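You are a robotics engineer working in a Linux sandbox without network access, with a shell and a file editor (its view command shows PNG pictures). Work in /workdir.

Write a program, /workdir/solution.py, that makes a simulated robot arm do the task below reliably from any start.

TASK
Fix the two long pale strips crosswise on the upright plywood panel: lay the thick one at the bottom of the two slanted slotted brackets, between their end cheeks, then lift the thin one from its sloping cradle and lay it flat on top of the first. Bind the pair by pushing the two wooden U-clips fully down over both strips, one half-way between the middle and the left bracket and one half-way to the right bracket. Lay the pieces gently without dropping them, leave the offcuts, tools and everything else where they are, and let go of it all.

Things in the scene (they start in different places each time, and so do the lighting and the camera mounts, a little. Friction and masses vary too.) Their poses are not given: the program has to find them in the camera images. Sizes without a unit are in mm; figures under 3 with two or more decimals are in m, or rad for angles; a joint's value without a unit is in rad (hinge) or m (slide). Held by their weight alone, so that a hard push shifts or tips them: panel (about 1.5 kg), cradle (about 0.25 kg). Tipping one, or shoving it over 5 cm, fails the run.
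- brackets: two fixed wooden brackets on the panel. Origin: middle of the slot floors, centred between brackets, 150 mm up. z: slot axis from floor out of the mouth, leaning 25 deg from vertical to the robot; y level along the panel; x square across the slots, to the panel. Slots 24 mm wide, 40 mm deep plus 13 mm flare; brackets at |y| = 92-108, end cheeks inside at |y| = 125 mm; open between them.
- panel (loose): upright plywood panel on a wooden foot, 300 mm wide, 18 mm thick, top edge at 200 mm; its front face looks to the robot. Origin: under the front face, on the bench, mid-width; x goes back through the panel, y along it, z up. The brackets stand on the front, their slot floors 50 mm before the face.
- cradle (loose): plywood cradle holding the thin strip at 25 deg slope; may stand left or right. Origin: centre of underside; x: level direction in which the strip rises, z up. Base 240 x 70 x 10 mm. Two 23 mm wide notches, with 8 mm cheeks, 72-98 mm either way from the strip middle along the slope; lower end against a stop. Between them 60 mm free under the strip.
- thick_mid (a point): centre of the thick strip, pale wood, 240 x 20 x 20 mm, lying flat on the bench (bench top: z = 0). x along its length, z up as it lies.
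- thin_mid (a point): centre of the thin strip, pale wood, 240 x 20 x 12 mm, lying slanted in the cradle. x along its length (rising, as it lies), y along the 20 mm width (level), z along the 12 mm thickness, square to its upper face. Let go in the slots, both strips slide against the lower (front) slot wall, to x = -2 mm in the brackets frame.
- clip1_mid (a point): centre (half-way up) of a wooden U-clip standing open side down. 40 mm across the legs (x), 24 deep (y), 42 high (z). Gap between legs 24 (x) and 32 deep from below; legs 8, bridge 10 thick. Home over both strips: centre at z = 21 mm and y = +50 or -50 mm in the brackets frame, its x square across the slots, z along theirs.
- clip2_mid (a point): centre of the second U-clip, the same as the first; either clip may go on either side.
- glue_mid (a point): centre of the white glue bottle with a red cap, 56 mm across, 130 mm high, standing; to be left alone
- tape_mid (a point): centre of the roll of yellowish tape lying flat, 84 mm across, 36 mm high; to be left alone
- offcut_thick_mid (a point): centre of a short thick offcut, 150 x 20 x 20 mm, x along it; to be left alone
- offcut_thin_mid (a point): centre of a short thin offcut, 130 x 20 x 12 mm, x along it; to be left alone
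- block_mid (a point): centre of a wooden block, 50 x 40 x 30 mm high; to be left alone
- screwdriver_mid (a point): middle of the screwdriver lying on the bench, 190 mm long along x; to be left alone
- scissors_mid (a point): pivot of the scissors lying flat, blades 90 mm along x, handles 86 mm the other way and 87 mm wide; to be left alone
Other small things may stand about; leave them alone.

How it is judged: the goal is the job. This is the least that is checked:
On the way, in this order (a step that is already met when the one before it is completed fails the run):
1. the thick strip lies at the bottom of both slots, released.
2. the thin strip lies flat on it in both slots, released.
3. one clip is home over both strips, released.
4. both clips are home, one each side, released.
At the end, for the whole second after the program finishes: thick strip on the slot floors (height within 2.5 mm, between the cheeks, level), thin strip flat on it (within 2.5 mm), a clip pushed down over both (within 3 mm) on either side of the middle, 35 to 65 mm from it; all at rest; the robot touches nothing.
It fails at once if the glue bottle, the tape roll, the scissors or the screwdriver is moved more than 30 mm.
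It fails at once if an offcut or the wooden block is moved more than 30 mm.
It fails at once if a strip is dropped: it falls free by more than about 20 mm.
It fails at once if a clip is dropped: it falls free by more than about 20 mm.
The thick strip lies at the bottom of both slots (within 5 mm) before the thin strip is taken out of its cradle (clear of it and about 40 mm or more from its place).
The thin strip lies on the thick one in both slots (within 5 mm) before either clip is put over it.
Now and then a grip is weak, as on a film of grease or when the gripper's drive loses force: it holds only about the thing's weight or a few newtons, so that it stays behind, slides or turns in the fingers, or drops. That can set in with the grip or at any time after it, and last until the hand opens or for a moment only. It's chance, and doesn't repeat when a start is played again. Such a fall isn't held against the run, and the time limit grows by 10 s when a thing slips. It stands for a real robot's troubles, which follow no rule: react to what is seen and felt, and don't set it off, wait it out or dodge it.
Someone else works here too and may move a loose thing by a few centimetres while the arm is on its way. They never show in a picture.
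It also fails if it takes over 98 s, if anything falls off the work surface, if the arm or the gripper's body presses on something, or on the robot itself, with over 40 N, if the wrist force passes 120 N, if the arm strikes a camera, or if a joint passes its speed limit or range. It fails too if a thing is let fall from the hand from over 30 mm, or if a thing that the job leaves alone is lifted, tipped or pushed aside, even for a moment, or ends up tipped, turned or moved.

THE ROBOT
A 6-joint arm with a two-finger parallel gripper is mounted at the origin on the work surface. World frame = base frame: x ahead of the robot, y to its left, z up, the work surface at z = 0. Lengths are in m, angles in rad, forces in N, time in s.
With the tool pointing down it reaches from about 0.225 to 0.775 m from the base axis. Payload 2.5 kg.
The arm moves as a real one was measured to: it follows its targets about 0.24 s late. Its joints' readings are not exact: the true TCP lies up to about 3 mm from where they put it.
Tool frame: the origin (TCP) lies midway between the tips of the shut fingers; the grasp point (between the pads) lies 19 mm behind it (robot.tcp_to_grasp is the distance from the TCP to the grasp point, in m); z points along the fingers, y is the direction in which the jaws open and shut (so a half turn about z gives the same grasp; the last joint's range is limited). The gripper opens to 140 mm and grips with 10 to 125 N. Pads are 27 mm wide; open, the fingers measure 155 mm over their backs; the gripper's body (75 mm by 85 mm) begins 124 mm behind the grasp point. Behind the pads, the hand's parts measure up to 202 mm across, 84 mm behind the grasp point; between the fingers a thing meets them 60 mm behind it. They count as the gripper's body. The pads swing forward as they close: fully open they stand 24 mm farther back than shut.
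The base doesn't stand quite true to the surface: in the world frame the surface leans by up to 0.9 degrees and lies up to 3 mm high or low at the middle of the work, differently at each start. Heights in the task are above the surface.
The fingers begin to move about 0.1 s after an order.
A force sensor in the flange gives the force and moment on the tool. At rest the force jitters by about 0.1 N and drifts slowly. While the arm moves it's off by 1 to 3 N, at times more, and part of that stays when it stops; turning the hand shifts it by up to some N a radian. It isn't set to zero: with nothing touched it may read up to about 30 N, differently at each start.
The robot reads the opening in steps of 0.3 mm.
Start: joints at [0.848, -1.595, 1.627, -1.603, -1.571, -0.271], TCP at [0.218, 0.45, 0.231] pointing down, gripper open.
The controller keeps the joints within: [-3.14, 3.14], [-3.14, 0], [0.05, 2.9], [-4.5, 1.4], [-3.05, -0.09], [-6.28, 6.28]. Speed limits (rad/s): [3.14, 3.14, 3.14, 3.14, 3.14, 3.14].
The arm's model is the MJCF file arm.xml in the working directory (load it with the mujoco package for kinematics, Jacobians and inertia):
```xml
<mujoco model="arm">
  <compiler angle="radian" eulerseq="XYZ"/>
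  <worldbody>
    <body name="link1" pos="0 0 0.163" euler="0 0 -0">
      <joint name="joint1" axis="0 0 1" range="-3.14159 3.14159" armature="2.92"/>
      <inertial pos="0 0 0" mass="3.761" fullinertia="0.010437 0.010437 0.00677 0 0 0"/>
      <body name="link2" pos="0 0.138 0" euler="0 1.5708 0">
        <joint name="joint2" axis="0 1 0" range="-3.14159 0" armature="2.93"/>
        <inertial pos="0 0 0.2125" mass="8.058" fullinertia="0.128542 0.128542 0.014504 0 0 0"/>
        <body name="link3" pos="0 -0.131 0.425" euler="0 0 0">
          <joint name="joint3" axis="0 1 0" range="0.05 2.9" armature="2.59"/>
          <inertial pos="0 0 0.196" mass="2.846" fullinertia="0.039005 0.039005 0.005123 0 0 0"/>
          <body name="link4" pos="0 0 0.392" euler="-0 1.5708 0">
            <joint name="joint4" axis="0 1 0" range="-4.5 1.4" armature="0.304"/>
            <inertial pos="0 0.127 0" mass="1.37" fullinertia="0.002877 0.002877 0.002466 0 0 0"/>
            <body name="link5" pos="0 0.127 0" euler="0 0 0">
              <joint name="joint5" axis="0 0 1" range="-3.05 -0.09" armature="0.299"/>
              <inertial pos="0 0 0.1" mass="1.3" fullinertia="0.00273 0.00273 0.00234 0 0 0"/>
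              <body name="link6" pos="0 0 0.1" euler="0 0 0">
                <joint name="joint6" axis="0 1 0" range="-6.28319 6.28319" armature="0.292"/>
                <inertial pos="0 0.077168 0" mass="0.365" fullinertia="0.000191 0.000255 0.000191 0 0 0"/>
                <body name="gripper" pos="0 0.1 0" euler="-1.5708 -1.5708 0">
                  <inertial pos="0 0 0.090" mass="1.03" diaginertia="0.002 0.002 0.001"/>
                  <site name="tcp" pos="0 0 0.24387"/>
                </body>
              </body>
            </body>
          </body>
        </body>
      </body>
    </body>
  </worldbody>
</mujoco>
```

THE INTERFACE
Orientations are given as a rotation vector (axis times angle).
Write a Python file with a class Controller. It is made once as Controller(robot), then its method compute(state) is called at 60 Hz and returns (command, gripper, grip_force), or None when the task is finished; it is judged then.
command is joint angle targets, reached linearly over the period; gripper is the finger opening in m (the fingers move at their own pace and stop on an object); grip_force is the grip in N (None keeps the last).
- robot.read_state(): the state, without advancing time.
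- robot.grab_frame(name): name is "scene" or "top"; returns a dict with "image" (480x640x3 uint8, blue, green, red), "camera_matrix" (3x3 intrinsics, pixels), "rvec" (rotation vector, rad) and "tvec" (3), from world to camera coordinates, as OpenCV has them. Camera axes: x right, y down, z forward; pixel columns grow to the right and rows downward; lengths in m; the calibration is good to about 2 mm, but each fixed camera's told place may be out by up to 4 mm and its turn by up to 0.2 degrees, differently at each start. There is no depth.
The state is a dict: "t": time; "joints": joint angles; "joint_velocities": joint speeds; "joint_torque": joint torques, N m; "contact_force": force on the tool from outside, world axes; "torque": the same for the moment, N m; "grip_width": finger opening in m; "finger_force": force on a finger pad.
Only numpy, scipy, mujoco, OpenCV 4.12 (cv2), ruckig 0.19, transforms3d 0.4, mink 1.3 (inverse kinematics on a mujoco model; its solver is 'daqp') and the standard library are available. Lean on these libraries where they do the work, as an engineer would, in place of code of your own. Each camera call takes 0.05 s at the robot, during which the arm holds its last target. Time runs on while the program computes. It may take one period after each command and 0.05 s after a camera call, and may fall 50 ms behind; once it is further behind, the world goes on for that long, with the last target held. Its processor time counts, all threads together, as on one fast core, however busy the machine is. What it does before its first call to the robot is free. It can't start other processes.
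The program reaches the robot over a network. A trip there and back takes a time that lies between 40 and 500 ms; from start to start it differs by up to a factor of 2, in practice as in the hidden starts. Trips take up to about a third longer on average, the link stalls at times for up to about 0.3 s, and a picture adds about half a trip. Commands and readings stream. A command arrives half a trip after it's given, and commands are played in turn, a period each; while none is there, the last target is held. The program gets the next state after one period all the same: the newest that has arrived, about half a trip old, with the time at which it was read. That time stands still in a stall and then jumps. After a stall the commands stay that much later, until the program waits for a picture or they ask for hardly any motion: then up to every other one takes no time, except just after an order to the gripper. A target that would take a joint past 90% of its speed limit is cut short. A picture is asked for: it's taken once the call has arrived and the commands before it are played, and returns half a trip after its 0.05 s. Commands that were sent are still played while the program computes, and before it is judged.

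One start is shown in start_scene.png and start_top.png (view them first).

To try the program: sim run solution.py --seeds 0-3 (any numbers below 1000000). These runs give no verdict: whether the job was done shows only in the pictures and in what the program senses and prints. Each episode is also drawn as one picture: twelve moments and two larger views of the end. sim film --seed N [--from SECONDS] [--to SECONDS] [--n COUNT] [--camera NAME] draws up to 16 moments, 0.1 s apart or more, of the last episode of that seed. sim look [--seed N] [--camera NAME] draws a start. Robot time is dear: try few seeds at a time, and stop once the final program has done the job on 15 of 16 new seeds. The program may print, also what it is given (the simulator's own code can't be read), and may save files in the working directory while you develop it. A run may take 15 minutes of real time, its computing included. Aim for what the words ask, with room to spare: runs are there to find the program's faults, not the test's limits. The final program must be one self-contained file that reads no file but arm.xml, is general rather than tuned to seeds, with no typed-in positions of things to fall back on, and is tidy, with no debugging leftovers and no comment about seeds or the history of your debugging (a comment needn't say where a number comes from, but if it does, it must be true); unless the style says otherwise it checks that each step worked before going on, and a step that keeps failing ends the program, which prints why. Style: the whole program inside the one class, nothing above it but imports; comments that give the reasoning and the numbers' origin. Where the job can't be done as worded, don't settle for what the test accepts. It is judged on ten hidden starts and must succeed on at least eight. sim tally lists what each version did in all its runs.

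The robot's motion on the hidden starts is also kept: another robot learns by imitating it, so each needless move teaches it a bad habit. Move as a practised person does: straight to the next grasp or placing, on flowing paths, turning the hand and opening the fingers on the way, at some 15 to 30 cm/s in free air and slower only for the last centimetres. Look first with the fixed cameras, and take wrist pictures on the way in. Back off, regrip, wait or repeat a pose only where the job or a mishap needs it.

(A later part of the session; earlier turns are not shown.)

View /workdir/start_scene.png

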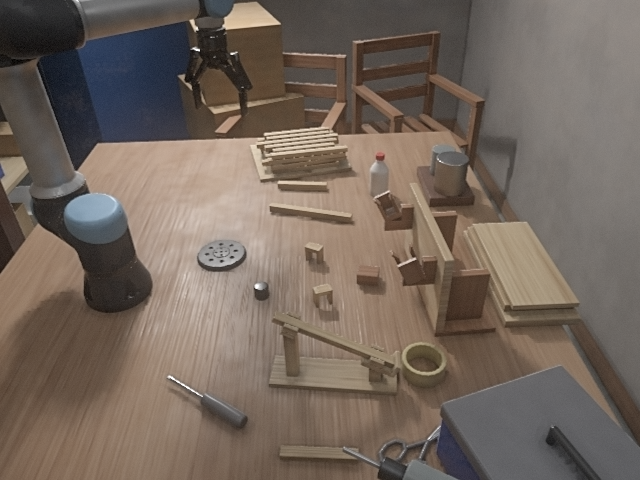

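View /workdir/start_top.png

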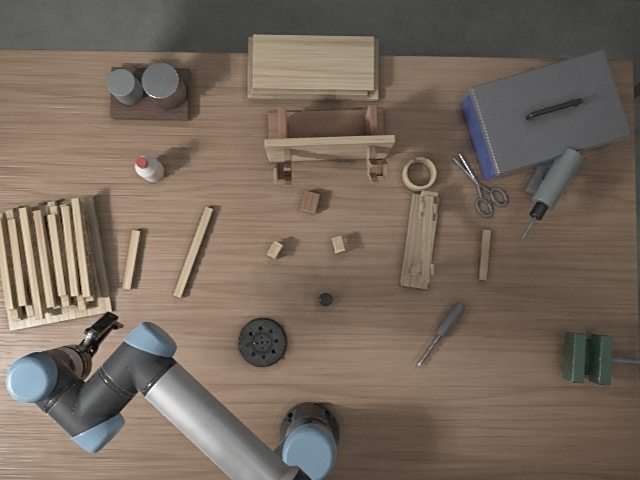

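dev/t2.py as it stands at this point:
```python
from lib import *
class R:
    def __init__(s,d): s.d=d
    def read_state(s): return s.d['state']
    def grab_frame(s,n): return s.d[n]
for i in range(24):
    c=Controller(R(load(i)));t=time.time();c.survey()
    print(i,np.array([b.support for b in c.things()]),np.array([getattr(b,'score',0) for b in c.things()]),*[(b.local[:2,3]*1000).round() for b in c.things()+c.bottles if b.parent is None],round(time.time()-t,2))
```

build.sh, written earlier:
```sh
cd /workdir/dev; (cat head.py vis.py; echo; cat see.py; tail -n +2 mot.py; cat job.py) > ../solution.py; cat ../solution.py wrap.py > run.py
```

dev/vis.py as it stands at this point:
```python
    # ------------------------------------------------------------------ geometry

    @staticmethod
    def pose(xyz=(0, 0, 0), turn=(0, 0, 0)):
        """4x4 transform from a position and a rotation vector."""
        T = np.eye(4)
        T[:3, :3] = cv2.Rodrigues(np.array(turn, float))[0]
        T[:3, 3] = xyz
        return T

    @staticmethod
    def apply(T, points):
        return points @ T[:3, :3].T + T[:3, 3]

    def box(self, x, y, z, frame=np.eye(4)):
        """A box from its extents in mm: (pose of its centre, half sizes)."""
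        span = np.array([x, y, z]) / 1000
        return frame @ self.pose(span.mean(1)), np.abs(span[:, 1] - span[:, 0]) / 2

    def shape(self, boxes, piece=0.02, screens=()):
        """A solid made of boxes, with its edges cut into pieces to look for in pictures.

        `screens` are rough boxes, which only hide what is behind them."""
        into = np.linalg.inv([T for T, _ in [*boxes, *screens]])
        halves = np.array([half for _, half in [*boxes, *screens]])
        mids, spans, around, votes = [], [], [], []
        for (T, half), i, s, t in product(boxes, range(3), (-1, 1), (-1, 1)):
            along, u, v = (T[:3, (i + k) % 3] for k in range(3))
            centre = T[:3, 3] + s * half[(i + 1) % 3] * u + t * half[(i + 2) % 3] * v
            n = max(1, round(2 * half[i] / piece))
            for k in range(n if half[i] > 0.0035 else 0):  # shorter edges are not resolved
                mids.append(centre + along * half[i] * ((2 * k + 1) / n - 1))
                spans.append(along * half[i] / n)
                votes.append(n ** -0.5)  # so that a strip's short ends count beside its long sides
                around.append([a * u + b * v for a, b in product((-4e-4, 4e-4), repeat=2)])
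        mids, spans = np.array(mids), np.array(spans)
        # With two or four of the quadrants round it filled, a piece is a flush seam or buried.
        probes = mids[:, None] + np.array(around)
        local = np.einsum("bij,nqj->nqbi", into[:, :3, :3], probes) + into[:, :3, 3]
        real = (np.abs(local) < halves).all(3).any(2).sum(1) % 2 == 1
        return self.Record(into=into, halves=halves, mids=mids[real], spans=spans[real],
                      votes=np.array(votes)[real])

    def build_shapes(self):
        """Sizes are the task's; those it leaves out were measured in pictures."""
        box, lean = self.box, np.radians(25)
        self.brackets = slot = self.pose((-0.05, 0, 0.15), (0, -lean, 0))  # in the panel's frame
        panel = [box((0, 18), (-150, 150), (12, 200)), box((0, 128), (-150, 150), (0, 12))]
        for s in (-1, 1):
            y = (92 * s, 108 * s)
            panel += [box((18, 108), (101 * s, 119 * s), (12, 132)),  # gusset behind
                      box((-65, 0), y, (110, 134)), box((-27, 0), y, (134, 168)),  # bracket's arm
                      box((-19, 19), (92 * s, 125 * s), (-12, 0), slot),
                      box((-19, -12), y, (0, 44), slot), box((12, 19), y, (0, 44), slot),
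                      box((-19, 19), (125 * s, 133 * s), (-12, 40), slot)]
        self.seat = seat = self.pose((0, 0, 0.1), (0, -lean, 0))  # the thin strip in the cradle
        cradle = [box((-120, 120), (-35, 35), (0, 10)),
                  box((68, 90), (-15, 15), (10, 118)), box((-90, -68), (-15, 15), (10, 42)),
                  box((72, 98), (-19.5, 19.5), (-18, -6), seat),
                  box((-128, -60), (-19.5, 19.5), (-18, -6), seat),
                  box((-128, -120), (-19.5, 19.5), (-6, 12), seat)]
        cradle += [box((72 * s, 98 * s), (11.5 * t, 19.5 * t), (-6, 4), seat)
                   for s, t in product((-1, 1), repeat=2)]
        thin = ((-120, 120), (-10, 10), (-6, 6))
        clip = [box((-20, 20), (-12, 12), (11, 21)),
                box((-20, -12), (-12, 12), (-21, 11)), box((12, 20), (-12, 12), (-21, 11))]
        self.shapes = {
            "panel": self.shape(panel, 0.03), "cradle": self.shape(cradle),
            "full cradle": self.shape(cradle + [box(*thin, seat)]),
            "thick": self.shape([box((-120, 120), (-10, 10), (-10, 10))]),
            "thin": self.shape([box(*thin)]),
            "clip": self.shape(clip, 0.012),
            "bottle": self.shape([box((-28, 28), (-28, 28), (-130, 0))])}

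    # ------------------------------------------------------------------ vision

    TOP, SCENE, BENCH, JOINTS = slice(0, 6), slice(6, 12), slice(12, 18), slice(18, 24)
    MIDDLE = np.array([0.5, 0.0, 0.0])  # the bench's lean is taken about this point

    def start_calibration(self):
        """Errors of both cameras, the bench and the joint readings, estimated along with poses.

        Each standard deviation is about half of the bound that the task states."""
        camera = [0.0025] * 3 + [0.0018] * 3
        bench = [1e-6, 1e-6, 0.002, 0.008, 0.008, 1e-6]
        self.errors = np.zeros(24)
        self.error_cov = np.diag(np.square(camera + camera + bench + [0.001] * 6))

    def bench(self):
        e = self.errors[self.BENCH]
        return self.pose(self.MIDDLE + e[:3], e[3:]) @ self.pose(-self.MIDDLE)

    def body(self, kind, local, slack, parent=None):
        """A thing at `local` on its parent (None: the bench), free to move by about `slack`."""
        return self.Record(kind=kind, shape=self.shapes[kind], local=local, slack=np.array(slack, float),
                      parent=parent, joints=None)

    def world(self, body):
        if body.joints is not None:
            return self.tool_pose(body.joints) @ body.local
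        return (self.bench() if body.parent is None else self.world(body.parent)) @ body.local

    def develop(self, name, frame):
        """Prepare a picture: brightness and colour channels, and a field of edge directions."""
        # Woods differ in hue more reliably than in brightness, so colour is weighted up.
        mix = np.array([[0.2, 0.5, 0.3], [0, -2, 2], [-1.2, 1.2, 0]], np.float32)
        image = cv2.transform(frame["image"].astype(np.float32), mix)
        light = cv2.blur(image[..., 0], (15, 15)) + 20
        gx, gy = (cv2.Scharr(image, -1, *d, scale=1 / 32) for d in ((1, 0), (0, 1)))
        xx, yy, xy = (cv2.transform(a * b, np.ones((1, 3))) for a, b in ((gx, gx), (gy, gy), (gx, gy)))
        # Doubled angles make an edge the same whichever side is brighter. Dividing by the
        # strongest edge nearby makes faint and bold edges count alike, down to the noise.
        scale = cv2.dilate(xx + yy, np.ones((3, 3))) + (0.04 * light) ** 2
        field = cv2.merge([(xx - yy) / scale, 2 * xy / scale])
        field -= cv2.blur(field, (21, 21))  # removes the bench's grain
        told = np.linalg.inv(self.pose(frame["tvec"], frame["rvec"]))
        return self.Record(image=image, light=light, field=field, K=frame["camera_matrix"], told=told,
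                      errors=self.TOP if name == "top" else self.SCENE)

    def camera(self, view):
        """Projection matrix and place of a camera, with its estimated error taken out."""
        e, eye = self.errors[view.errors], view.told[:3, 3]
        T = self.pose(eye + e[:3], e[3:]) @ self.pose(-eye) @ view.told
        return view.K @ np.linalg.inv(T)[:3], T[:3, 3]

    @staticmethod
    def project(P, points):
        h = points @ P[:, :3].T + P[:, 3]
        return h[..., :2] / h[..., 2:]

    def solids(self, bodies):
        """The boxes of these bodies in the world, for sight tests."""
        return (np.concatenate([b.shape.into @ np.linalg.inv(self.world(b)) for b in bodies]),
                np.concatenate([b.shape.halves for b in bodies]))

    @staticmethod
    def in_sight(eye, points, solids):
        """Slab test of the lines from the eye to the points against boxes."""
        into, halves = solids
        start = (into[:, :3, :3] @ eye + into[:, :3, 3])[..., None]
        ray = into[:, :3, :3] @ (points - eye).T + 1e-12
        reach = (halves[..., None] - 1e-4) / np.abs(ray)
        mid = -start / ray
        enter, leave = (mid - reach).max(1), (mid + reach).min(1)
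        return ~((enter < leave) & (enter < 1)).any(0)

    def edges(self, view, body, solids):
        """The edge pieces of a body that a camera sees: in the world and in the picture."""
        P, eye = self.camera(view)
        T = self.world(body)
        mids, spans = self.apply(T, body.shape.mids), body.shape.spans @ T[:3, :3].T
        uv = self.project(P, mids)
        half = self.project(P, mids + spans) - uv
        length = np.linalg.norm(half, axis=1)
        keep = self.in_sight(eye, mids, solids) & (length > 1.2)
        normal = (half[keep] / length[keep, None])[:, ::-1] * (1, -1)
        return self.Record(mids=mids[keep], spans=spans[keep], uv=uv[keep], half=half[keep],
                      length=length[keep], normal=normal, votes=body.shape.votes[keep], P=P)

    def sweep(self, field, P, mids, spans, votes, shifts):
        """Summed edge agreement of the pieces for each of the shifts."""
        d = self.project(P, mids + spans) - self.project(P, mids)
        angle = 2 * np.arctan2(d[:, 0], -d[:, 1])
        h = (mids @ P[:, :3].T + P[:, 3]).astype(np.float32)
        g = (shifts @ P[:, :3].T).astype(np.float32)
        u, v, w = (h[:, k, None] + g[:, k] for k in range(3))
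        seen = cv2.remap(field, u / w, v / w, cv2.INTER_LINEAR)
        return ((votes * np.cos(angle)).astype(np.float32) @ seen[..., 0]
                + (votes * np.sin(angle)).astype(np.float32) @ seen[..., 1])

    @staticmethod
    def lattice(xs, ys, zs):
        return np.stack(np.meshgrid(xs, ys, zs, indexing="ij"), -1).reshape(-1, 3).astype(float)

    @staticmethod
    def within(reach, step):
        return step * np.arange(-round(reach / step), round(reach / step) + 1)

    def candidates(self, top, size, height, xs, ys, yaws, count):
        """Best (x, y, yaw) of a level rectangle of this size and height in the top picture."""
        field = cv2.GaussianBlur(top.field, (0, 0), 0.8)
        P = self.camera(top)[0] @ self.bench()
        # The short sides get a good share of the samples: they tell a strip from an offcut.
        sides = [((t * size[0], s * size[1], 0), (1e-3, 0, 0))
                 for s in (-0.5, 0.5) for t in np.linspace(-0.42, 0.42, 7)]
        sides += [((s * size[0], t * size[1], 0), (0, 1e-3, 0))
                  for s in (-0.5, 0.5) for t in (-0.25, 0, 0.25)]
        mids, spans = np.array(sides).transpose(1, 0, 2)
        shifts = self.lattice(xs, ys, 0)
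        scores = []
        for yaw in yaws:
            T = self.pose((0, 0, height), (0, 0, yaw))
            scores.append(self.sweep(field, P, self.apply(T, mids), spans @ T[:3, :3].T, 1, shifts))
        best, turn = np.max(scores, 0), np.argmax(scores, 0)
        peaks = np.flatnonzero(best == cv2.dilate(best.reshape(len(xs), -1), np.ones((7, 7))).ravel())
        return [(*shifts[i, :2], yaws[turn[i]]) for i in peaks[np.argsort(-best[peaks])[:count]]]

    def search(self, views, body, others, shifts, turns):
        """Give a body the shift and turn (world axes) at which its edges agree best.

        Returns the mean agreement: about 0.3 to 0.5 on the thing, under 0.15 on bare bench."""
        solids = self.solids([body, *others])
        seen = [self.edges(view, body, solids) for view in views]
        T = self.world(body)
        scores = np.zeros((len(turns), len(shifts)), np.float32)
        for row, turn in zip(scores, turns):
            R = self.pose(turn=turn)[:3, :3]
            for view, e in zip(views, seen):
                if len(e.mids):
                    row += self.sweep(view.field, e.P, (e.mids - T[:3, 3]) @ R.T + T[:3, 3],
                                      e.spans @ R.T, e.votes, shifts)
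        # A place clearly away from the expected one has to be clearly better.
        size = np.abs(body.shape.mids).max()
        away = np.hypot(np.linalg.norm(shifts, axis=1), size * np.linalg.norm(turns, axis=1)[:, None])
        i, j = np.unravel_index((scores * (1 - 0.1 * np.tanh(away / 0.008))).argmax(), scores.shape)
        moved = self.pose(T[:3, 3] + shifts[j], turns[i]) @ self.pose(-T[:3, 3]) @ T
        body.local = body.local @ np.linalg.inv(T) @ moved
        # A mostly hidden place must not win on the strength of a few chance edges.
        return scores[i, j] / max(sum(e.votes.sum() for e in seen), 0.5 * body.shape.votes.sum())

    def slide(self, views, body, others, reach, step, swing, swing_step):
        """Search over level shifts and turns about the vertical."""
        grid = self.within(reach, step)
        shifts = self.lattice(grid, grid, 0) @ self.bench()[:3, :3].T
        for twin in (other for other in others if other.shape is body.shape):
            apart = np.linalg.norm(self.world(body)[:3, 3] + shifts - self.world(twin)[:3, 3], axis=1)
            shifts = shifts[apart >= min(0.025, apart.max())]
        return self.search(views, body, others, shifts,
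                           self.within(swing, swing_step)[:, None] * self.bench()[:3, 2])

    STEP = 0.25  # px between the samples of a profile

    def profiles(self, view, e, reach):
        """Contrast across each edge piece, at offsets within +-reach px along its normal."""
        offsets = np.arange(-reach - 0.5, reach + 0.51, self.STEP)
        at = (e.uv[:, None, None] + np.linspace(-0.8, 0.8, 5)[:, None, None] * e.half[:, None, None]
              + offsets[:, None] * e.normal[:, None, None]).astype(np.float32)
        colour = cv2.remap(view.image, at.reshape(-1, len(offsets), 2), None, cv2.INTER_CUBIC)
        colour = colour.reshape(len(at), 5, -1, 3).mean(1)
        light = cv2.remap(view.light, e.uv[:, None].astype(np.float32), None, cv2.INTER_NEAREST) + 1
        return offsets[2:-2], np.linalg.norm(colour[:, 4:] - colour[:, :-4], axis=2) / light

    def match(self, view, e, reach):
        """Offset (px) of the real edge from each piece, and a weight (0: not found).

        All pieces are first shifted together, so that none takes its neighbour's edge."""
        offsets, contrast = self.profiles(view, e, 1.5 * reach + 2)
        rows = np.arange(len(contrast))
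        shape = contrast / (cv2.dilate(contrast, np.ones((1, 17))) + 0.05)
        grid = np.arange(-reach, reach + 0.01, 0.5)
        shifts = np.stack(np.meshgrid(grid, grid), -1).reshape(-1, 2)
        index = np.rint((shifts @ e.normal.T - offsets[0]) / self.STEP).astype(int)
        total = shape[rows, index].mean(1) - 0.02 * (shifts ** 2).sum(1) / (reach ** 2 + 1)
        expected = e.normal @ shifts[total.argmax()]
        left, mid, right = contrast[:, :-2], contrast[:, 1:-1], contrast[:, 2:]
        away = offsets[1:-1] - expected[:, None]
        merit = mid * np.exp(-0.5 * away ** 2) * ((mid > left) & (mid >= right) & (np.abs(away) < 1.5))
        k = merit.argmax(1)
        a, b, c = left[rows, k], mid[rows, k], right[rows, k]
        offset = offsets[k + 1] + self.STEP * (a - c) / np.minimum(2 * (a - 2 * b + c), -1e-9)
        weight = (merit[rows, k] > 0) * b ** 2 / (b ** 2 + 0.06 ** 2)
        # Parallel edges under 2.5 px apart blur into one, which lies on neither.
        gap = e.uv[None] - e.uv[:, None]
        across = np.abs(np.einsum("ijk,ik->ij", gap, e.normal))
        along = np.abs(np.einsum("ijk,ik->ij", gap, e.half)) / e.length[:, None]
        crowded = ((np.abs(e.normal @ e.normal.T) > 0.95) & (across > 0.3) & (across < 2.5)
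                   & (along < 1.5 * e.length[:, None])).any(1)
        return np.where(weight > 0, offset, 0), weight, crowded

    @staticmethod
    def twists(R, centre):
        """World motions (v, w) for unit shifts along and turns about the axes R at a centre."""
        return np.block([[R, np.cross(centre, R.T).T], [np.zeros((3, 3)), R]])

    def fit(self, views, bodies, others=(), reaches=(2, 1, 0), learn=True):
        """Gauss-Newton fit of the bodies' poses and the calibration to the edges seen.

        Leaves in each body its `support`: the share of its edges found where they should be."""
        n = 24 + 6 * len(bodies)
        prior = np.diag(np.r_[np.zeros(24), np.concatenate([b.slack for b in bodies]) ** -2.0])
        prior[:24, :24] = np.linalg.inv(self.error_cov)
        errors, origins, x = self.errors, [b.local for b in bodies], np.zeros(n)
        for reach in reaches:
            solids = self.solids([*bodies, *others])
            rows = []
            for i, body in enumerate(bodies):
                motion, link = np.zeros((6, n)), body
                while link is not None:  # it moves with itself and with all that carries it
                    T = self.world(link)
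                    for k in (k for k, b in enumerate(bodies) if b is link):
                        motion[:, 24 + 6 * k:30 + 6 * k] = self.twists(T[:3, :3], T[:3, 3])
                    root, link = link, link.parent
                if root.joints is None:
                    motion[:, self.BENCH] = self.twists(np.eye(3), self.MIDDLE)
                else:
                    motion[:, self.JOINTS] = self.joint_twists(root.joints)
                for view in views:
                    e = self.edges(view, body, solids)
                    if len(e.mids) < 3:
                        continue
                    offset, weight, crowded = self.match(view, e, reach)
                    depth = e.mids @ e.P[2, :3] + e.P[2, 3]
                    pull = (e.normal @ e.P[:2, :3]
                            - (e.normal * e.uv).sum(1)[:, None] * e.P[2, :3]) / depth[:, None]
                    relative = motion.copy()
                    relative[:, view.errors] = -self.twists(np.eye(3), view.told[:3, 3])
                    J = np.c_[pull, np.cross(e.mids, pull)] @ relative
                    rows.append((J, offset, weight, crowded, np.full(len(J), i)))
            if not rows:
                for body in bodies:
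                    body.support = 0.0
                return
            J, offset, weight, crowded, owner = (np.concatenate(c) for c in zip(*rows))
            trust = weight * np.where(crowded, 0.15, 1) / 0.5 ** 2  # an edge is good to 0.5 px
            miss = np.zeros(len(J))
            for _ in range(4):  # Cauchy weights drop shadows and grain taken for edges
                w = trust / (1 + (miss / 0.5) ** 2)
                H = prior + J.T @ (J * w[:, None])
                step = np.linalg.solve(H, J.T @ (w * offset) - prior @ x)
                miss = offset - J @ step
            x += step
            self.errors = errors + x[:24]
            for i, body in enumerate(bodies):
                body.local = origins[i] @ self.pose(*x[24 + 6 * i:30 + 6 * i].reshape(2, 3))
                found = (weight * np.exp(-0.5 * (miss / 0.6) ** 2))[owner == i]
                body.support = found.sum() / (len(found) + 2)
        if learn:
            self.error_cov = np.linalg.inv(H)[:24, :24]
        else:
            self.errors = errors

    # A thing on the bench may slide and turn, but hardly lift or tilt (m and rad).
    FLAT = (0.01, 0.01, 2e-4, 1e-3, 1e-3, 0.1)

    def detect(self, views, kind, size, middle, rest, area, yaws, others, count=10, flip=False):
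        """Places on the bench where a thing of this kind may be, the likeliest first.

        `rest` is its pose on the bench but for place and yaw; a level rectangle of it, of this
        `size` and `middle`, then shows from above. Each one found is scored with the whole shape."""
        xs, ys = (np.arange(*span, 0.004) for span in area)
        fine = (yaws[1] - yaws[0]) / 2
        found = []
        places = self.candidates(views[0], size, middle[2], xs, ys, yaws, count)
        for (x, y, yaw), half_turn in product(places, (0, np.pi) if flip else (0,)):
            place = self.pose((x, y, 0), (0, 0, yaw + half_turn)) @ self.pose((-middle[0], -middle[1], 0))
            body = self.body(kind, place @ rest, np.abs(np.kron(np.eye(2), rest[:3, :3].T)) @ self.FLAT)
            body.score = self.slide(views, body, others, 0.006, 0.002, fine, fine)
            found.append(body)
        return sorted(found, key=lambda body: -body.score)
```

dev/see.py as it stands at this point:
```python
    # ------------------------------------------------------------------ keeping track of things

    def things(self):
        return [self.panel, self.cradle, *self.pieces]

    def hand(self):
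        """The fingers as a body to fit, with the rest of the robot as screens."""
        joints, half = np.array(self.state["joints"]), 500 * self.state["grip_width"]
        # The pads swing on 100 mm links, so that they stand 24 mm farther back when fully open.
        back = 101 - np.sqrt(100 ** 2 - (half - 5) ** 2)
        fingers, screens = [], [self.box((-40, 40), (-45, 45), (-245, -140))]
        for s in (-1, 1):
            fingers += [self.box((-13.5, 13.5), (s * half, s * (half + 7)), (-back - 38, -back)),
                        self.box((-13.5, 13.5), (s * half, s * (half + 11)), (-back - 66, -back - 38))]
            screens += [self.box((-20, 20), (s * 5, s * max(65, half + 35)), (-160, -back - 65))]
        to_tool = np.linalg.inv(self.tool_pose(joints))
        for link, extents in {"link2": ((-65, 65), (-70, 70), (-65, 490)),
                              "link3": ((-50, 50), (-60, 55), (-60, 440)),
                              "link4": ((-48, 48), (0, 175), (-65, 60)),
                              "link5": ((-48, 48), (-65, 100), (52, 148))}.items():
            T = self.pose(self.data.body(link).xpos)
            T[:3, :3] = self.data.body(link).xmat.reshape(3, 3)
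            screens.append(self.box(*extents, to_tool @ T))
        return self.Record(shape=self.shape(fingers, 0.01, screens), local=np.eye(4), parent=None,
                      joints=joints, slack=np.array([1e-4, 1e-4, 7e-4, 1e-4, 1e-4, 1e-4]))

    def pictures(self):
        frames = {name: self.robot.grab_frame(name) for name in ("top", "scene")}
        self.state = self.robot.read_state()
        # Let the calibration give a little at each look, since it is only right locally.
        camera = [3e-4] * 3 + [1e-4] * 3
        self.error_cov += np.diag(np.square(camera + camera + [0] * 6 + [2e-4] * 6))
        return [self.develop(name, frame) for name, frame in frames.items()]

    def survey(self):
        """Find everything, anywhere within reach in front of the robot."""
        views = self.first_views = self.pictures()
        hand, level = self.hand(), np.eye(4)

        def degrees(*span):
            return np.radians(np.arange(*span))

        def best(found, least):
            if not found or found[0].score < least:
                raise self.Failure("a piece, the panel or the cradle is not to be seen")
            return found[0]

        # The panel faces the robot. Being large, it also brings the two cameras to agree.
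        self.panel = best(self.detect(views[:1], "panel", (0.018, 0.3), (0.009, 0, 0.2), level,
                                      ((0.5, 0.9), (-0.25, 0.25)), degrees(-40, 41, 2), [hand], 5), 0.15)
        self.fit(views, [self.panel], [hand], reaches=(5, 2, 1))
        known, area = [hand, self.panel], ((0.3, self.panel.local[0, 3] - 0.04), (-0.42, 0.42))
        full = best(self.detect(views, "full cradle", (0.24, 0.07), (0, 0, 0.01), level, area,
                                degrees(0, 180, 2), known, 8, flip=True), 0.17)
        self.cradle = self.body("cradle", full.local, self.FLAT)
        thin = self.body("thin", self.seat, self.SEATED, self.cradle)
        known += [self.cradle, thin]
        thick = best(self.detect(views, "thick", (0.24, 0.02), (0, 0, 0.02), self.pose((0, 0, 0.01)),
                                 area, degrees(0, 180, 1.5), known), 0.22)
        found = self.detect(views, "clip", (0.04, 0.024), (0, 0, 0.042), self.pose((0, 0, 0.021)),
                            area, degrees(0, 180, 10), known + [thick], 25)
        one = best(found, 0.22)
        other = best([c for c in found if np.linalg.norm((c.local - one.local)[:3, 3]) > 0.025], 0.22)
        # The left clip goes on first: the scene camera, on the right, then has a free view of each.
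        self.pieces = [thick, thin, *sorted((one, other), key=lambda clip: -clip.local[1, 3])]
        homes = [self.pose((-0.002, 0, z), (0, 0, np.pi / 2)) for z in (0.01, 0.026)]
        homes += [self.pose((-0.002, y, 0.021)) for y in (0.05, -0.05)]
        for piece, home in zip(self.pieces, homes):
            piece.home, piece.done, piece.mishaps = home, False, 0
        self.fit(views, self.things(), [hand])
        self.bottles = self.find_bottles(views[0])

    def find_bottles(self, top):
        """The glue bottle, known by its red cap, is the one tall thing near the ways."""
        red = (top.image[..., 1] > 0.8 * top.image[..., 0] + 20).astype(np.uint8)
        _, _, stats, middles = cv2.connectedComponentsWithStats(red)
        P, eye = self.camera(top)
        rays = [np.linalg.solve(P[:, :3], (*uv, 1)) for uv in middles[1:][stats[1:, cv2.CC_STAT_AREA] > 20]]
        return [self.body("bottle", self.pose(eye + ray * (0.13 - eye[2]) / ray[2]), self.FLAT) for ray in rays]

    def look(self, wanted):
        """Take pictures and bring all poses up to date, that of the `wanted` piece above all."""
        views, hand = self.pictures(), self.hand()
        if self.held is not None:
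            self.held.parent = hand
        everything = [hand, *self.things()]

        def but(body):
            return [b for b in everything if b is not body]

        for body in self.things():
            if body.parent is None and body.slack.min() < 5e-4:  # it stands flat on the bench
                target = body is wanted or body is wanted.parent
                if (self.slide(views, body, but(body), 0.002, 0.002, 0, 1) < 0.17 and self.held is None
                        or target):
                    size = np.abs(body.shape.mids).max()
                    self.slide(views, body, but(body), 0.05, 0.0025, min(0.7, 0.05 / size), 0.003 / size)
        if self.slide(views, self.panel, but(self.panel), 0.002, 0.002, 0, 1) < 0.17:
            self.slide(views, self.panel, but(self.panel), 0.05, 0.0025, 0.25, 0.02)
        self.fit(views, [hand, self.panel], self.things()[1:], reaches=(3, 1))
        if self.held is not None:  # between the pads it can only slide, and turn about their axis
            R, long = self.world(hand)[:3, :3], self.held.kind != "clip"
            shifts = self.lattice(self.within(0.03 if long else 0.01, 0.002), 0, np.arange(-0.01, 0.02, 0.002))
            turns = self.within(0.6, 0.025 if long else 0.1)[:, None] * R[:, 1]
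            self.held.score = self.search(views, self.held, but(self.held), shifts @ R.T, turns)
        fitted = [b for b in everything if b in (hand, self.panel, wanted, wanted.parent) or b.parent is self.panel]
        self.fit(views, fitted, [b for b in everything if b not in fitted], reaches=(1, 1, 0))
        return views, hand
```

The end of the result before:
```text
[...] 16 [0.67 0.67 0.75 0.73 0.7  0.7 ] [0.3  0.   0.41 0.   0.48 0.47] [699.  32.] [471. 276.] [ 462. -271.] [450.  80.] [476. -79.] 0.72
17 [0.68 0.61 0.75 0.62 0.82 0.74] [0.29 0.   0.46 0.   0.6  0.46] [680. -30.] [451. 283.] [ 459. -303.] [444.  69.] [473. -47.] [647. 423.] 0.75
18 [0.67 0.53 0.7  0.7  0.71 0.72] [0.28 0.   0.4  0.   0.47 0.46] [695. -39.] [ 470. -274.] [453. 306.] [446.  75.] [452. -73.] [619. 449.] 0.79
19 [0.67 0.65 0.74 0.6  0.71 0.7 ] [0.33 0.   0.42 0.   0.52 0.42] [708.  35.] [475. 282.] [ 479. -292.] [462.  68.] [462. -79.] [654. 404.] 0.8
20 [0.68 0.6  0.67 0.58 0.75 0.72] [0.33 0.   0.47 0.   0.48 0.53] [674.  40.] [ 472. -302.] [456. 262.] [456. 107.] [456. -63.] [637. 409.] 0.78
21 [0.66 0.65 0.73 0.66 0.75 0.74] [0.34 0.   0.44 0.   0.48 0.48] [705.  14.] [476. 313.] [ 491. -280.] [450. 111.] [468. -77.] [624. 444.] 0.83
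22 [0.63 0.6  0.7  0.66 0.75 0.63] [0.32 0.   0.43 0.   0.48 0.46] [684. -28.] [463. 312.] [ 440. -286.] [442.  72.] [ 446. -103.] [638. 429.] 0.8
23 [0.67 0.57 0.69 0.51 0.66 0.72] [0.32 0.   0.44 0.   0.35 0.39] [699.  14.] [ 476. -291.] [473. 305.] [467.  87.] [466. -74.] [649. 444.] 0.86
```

```bash
cd /workdir/dev; python - <<'E'
s=open('vis.py').read()
s=s.replace("0.5 * body.shape.votes.sum())","0.65 * body.shape.votes.sum())")
s=s.replace('''            found.append(body)
''','''            if not self.overlaps(body, others):
                found.append(body)
''')
s=s.replace('''    def edges(self''','''    def overlaps(self, body, others):
        """Whether the body reaches more than 3 mm into another: then it can't be there."""
        into, halves = self.solids(others)
        points = self.apply(self.world(body), body.shape.mids)
        local = np.einsum("bij,pj->pbi", into[:, :3, :3], points) + into[:, :3, 3]
        return (np.abs(local) < halves - 0.003).all(2).any()

    def edges(self''')
open('vis.py','w').write(s)
s=open('see.py').read()
s=s.replace("> 0.8 * top.image[..., 0] + 20)","> 0.75 * top.image[..., 0] + 15) & (top.image[..., 2] < 10)").replace("red = (top","red = ((top").replace("< 10).astype","< 10)).astype")
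open('see.py','w').write(s)
E
sh build.sh; OMP_NUM_THREADS=1 python t2.py | cut -c 1-3,72-; cd ..; sim run dev/run.py --seeds 1-3
```

```text
0 [  50.] [ 470. -305.] [454. 292.] [456.  63.] [451. -74.] [656. 428.] 0.87
1 [  28.] [ 457. -284.] [461. 279.] [479.  78.] [480. -49.] [649. 433.] 0.83
2 [  29.] [453. 279.] [ 443. -275.] [466.  87.] [452. -63.] [626. 401.] 0.85
3 [ -16.] [ 488. -277.] [466. 285.] [462.  66.] [443. -82.] [639. 414.] 0.86
4 [ -29.] [485. 290.] [ 483. -296.] [440.  49.] [ 448. -105.] [643. 438.] 0.85
5 [   2.] [ 482. -288.] [468. 266.] [475.  58.] [476. -65.] [620. 425.] 0.82
6 [   1.] [464. 294.] [ 464. -304.] [466.  72.] [471. -68.] [614. 443.] 0.74
7 [  49.] [488. 286.] [ 448. -291.] [467.  85.] [449. -85.] [636. 428.] 0.73
8 [  39.] [ 479. -292.] [453. 305.] [470.  86.] [444. -70.] [633. 423.] 0.81
9 [ -19.] [480. 310.] [ 443. -290.] [471.  68.] [473. -43.] [617. 419.] 0.79
10 . -28.] [ 465. -270.] [468. 278.] [473.  56.] [477. -88.] [648. 407.] 0.84
11 . -18.] [ 483. -281.] [442. 302.] [463.  93.] [453. -74.] [645. 402.] 0.76
12 .  46.] [ 489. -275.] [460. 281.] [478.  63.] [480. -48.] [619. 439.] 0.75
13 .  23.] [458. 287.] [ 464. -302.] [464.  75.] [471. -91.] [637. 408.] 0.78
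14 .  49.] [ 482. -290.] [471. 311.] [474.  58.] [459. -83.] [605. 403.] 0.71
15 .  49.] [484. 284.] [ 487. -308.] [455.  93.] [454. -44.] [636. 421.] 0.78
16 .  32.] [471. 276.] [ 462. -271.] [450.  80.] [476. -79.] [651. 413.] 0.82
17 . -30.] [451. 283.] [ 459. -303.] [444.  69.] [473. -47.] [646. 422.] 0.79
18 . -39.] [ 470. -274.] [453. 306.] [446.  75.] [452. -73.] [618. 447.] 0.8
19 .  35.] [475. 282.] [ 479. -292.] [462.  68.] [462. -79.] [654. 404.] 0.82
20 .  40.] [ 472. -302.] [456. 262.] [456. 107.] [456. -63.] [638. 408.] 0.75
21 .  14.] [476. 313.] [ 491. -280.] [450. 111.] [468. -77.] [624. 444.] 0.8
22 . -28.] [463. 312.] [ 440. -286.] [442.  72.] [ 446. -103.] [637. 429.] 0.79
23 .  14.] [ 476. -291.] [473. 305.] [467.  87.] [466. -74.] [648. 442.] 0.88
seed 1: ran (15.99 s, 1.32 s of it while the program computed)
  peaks (forces smoothed over 0.04 s; joint_speed as a share of its limit): {'wrist_N': 11.6, 'joint_speed': 0.58}
  printed:
    log 999590
    0.2 survey panel 0.67 cradle 0.56 thick 0.79 thin 0.74 clip 0.70 clip 0.68 1
    3.2  look pick thick cpu0.08 hand 0.71 dz-0.1 pan 0.68 sup 0.82 d [ 2.4 -0.1 -0.7] [ 0.   0.  -0.2]
    7.2  look carry thick cpu0.06 hand 0.68 dz0.1 pan 0.69 sup 0.72 d [-3.6 -0.1 -3.1] [-0.  -0.8 -0.1]
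    8.8  lower thick True gap [-0.1  0.   2.4] My -0.01..0.03 Mx 0.08 Fz 3.1 3.6
    11.5  look pick thin cpu0.12 hand 0.61 dz-0.8 pan 0.69 sup 0.72 d [ 1.7  0.1 -1.1] [-0.1 -0.  -0. ] | thick 0.73 [-0.3 -0.1  0.1]
    13.3 MISHAP it slipped out of the fingers
    14.6  look carry thin cpu0.06 hand 0.52 dz0.1 pan 0.70 sup 0.19 d [ 9.1  0.  12.7] [  0.  -27.1   0. ] | thick 0.73 [-0.4 -0.   0.1]
    Giving up: it slipped out of the fingers.
seed 2: ran (35.36 s, 1.82 s of it while the program computed)
  peaks (forces smoothed over 0.04 s; joint_speed as a share of its limit): {'wrist_N': 15.43, 'joint_speed': 0.44}; upsets: ['thick_strip was moved 19 mm at 3.9 s']
  printed:
    log 948585
    0.3 survey panel 0.69 cradle 0.62 thick 0.72 thin 0.69 clip 0.73 clip 0.72 1
    4.9  look pick thick cpu0.08 hand 0.74 dz-0.1 pan 0.69 sup 0.68 d [16.4 -9.4 -0.6] [ 0.   0.  -0.4]
    8.8  look carry thick cpu0.07 hand 0.73 dz-0.1 pan 0.70 sup 0.70 d [-0.1 -0.  -0.8] [ 0.   0.2 -0. ]
    10.7  lower thick True gap [-0.1  0.   0.7] My 0.00..0.06 Mx 0.11 Fz 2.9 2.9
    13.5  look pick thin cpu0.13 hand 0.73 dz-0.3 pan 0.70 sup 0.73 d [-0.1 -0.8  0.3] [-0.1 -0.1 -0.1] | thick 0.74 [ 0.3  0.4 -0.2]
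    17.1  look carry thin cpu0.07 hand 0.68 dz0.4 pan 0.72 sup 0.70 d [ 1.8 -0.   0.2] [-0.   0.7  0.1] | thick 0.70 [-0.1 -0.2 -0.2]
    18.4  lower thin True gap [0.  0.  2.2] My 0.00..0.03 Mx 0.07 Fz 2.1 4.2
    20.6  look pick clip cpu0.06 hand 0.56 dz-0.3 pan 0.71 sup 0.68 d [-0.2 -0.7  0. ] [ 0.  -0.  -0.4] | thick 0.67 [-0.4 -0.2 -0.2] | thin 0.74 [ 0.4 -0.2 -0.1]
    23.6  look carry clip cpu0.06 hand 0.73 dz0.6 pan 0.71 sup 0.63 d [ 1.4 -0.  -0.1] [-0.   5.2  0. ] | thick 0.74 [-0.4 -0.2 -0.2] | thin 0.62 [ 0.6 -0.4 -0.1]
    25.2  lower clip True gap [0.4 0.1 0.7] My 0.00..0.12 Mx 0.20 Fz 1.8 1.0
    27.6  look pick clip cpu0.07 hand 0.61 dz-0.2 pan 0.72 sup 0.65 d [-1.   1.5  0.1] [ 0.  -0.   0.9] | thick 0.67 [-0.4 -0.2 -0.1] | thin 0.72 [ 0.4 -0.3 -0.1] | clip 0.73 [-1.6 -0.7 -0.4]
    30.9  look carry clip cpu0.06 hand 0.71 dz0.4 pan 0.72 sup 0.70 d [-3.1  0.  -2. ] [0.  0.4 0. ] | thick 0.63 [-0.4 -0.2 -0.1] | thin 0.64 [ 0.4 -0.4 -0.2] | clip 0.73 [-1.5 -0.8 -0.3]
    32.4  lower clip True gap [-0.1  0.   1.6] My 0.00..0.20 Mx 0.09 Fz 1.9 1.2
    33.8  look after clip cpu0.18 hand 0.70 dz-0.0 pan 0.73 sup 0.64 d [-0.4  0.1 -0.1] [0.1 0.  0.1] | thick 0.50 [-0.4 -0.2 -0.1] | thin 0.75 [ 0.5 -0.3 -0.2] | clip 0.75 [-1.7 -0.7 -0.4] | clip 0.64 [-1.1  0.2  0.4]
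seed 3: stopped at 4.33 s: the force at the wrist passed 120 N (4.33 s, 0.97 s of it while the program computed)
  peaks (forces smoothed over 0.04 s; joint_speed as a share of its limit): {'wrist_N': 120.04, 'joint_speed': 0.18}; upsets: ['thick_strip was moved 25 mm at 1.9 s']
  printed:
    log 002679
    0.3 survey panel 0.66 cradle 0.59 thick 0.65 thin 0.73 clip 0.75 clip 0.71 1
    3.3  look pick thick cpu0.08 hand 0.64 dz0.3 pan 0.66 sup 0.57 d [-9.6 23.4  0.8] [ 0.   0.  -0.2]
    4.2 MISHAP the fingers were blocked
seed 1 drawn, picture: /workdir/pics/film_29_1.png
seed 2 drawn, picture: /workdir/pics/film_29_2.png
seed 3 drawn, picture: /workdir/pics/film_29_3.png
3 run
```

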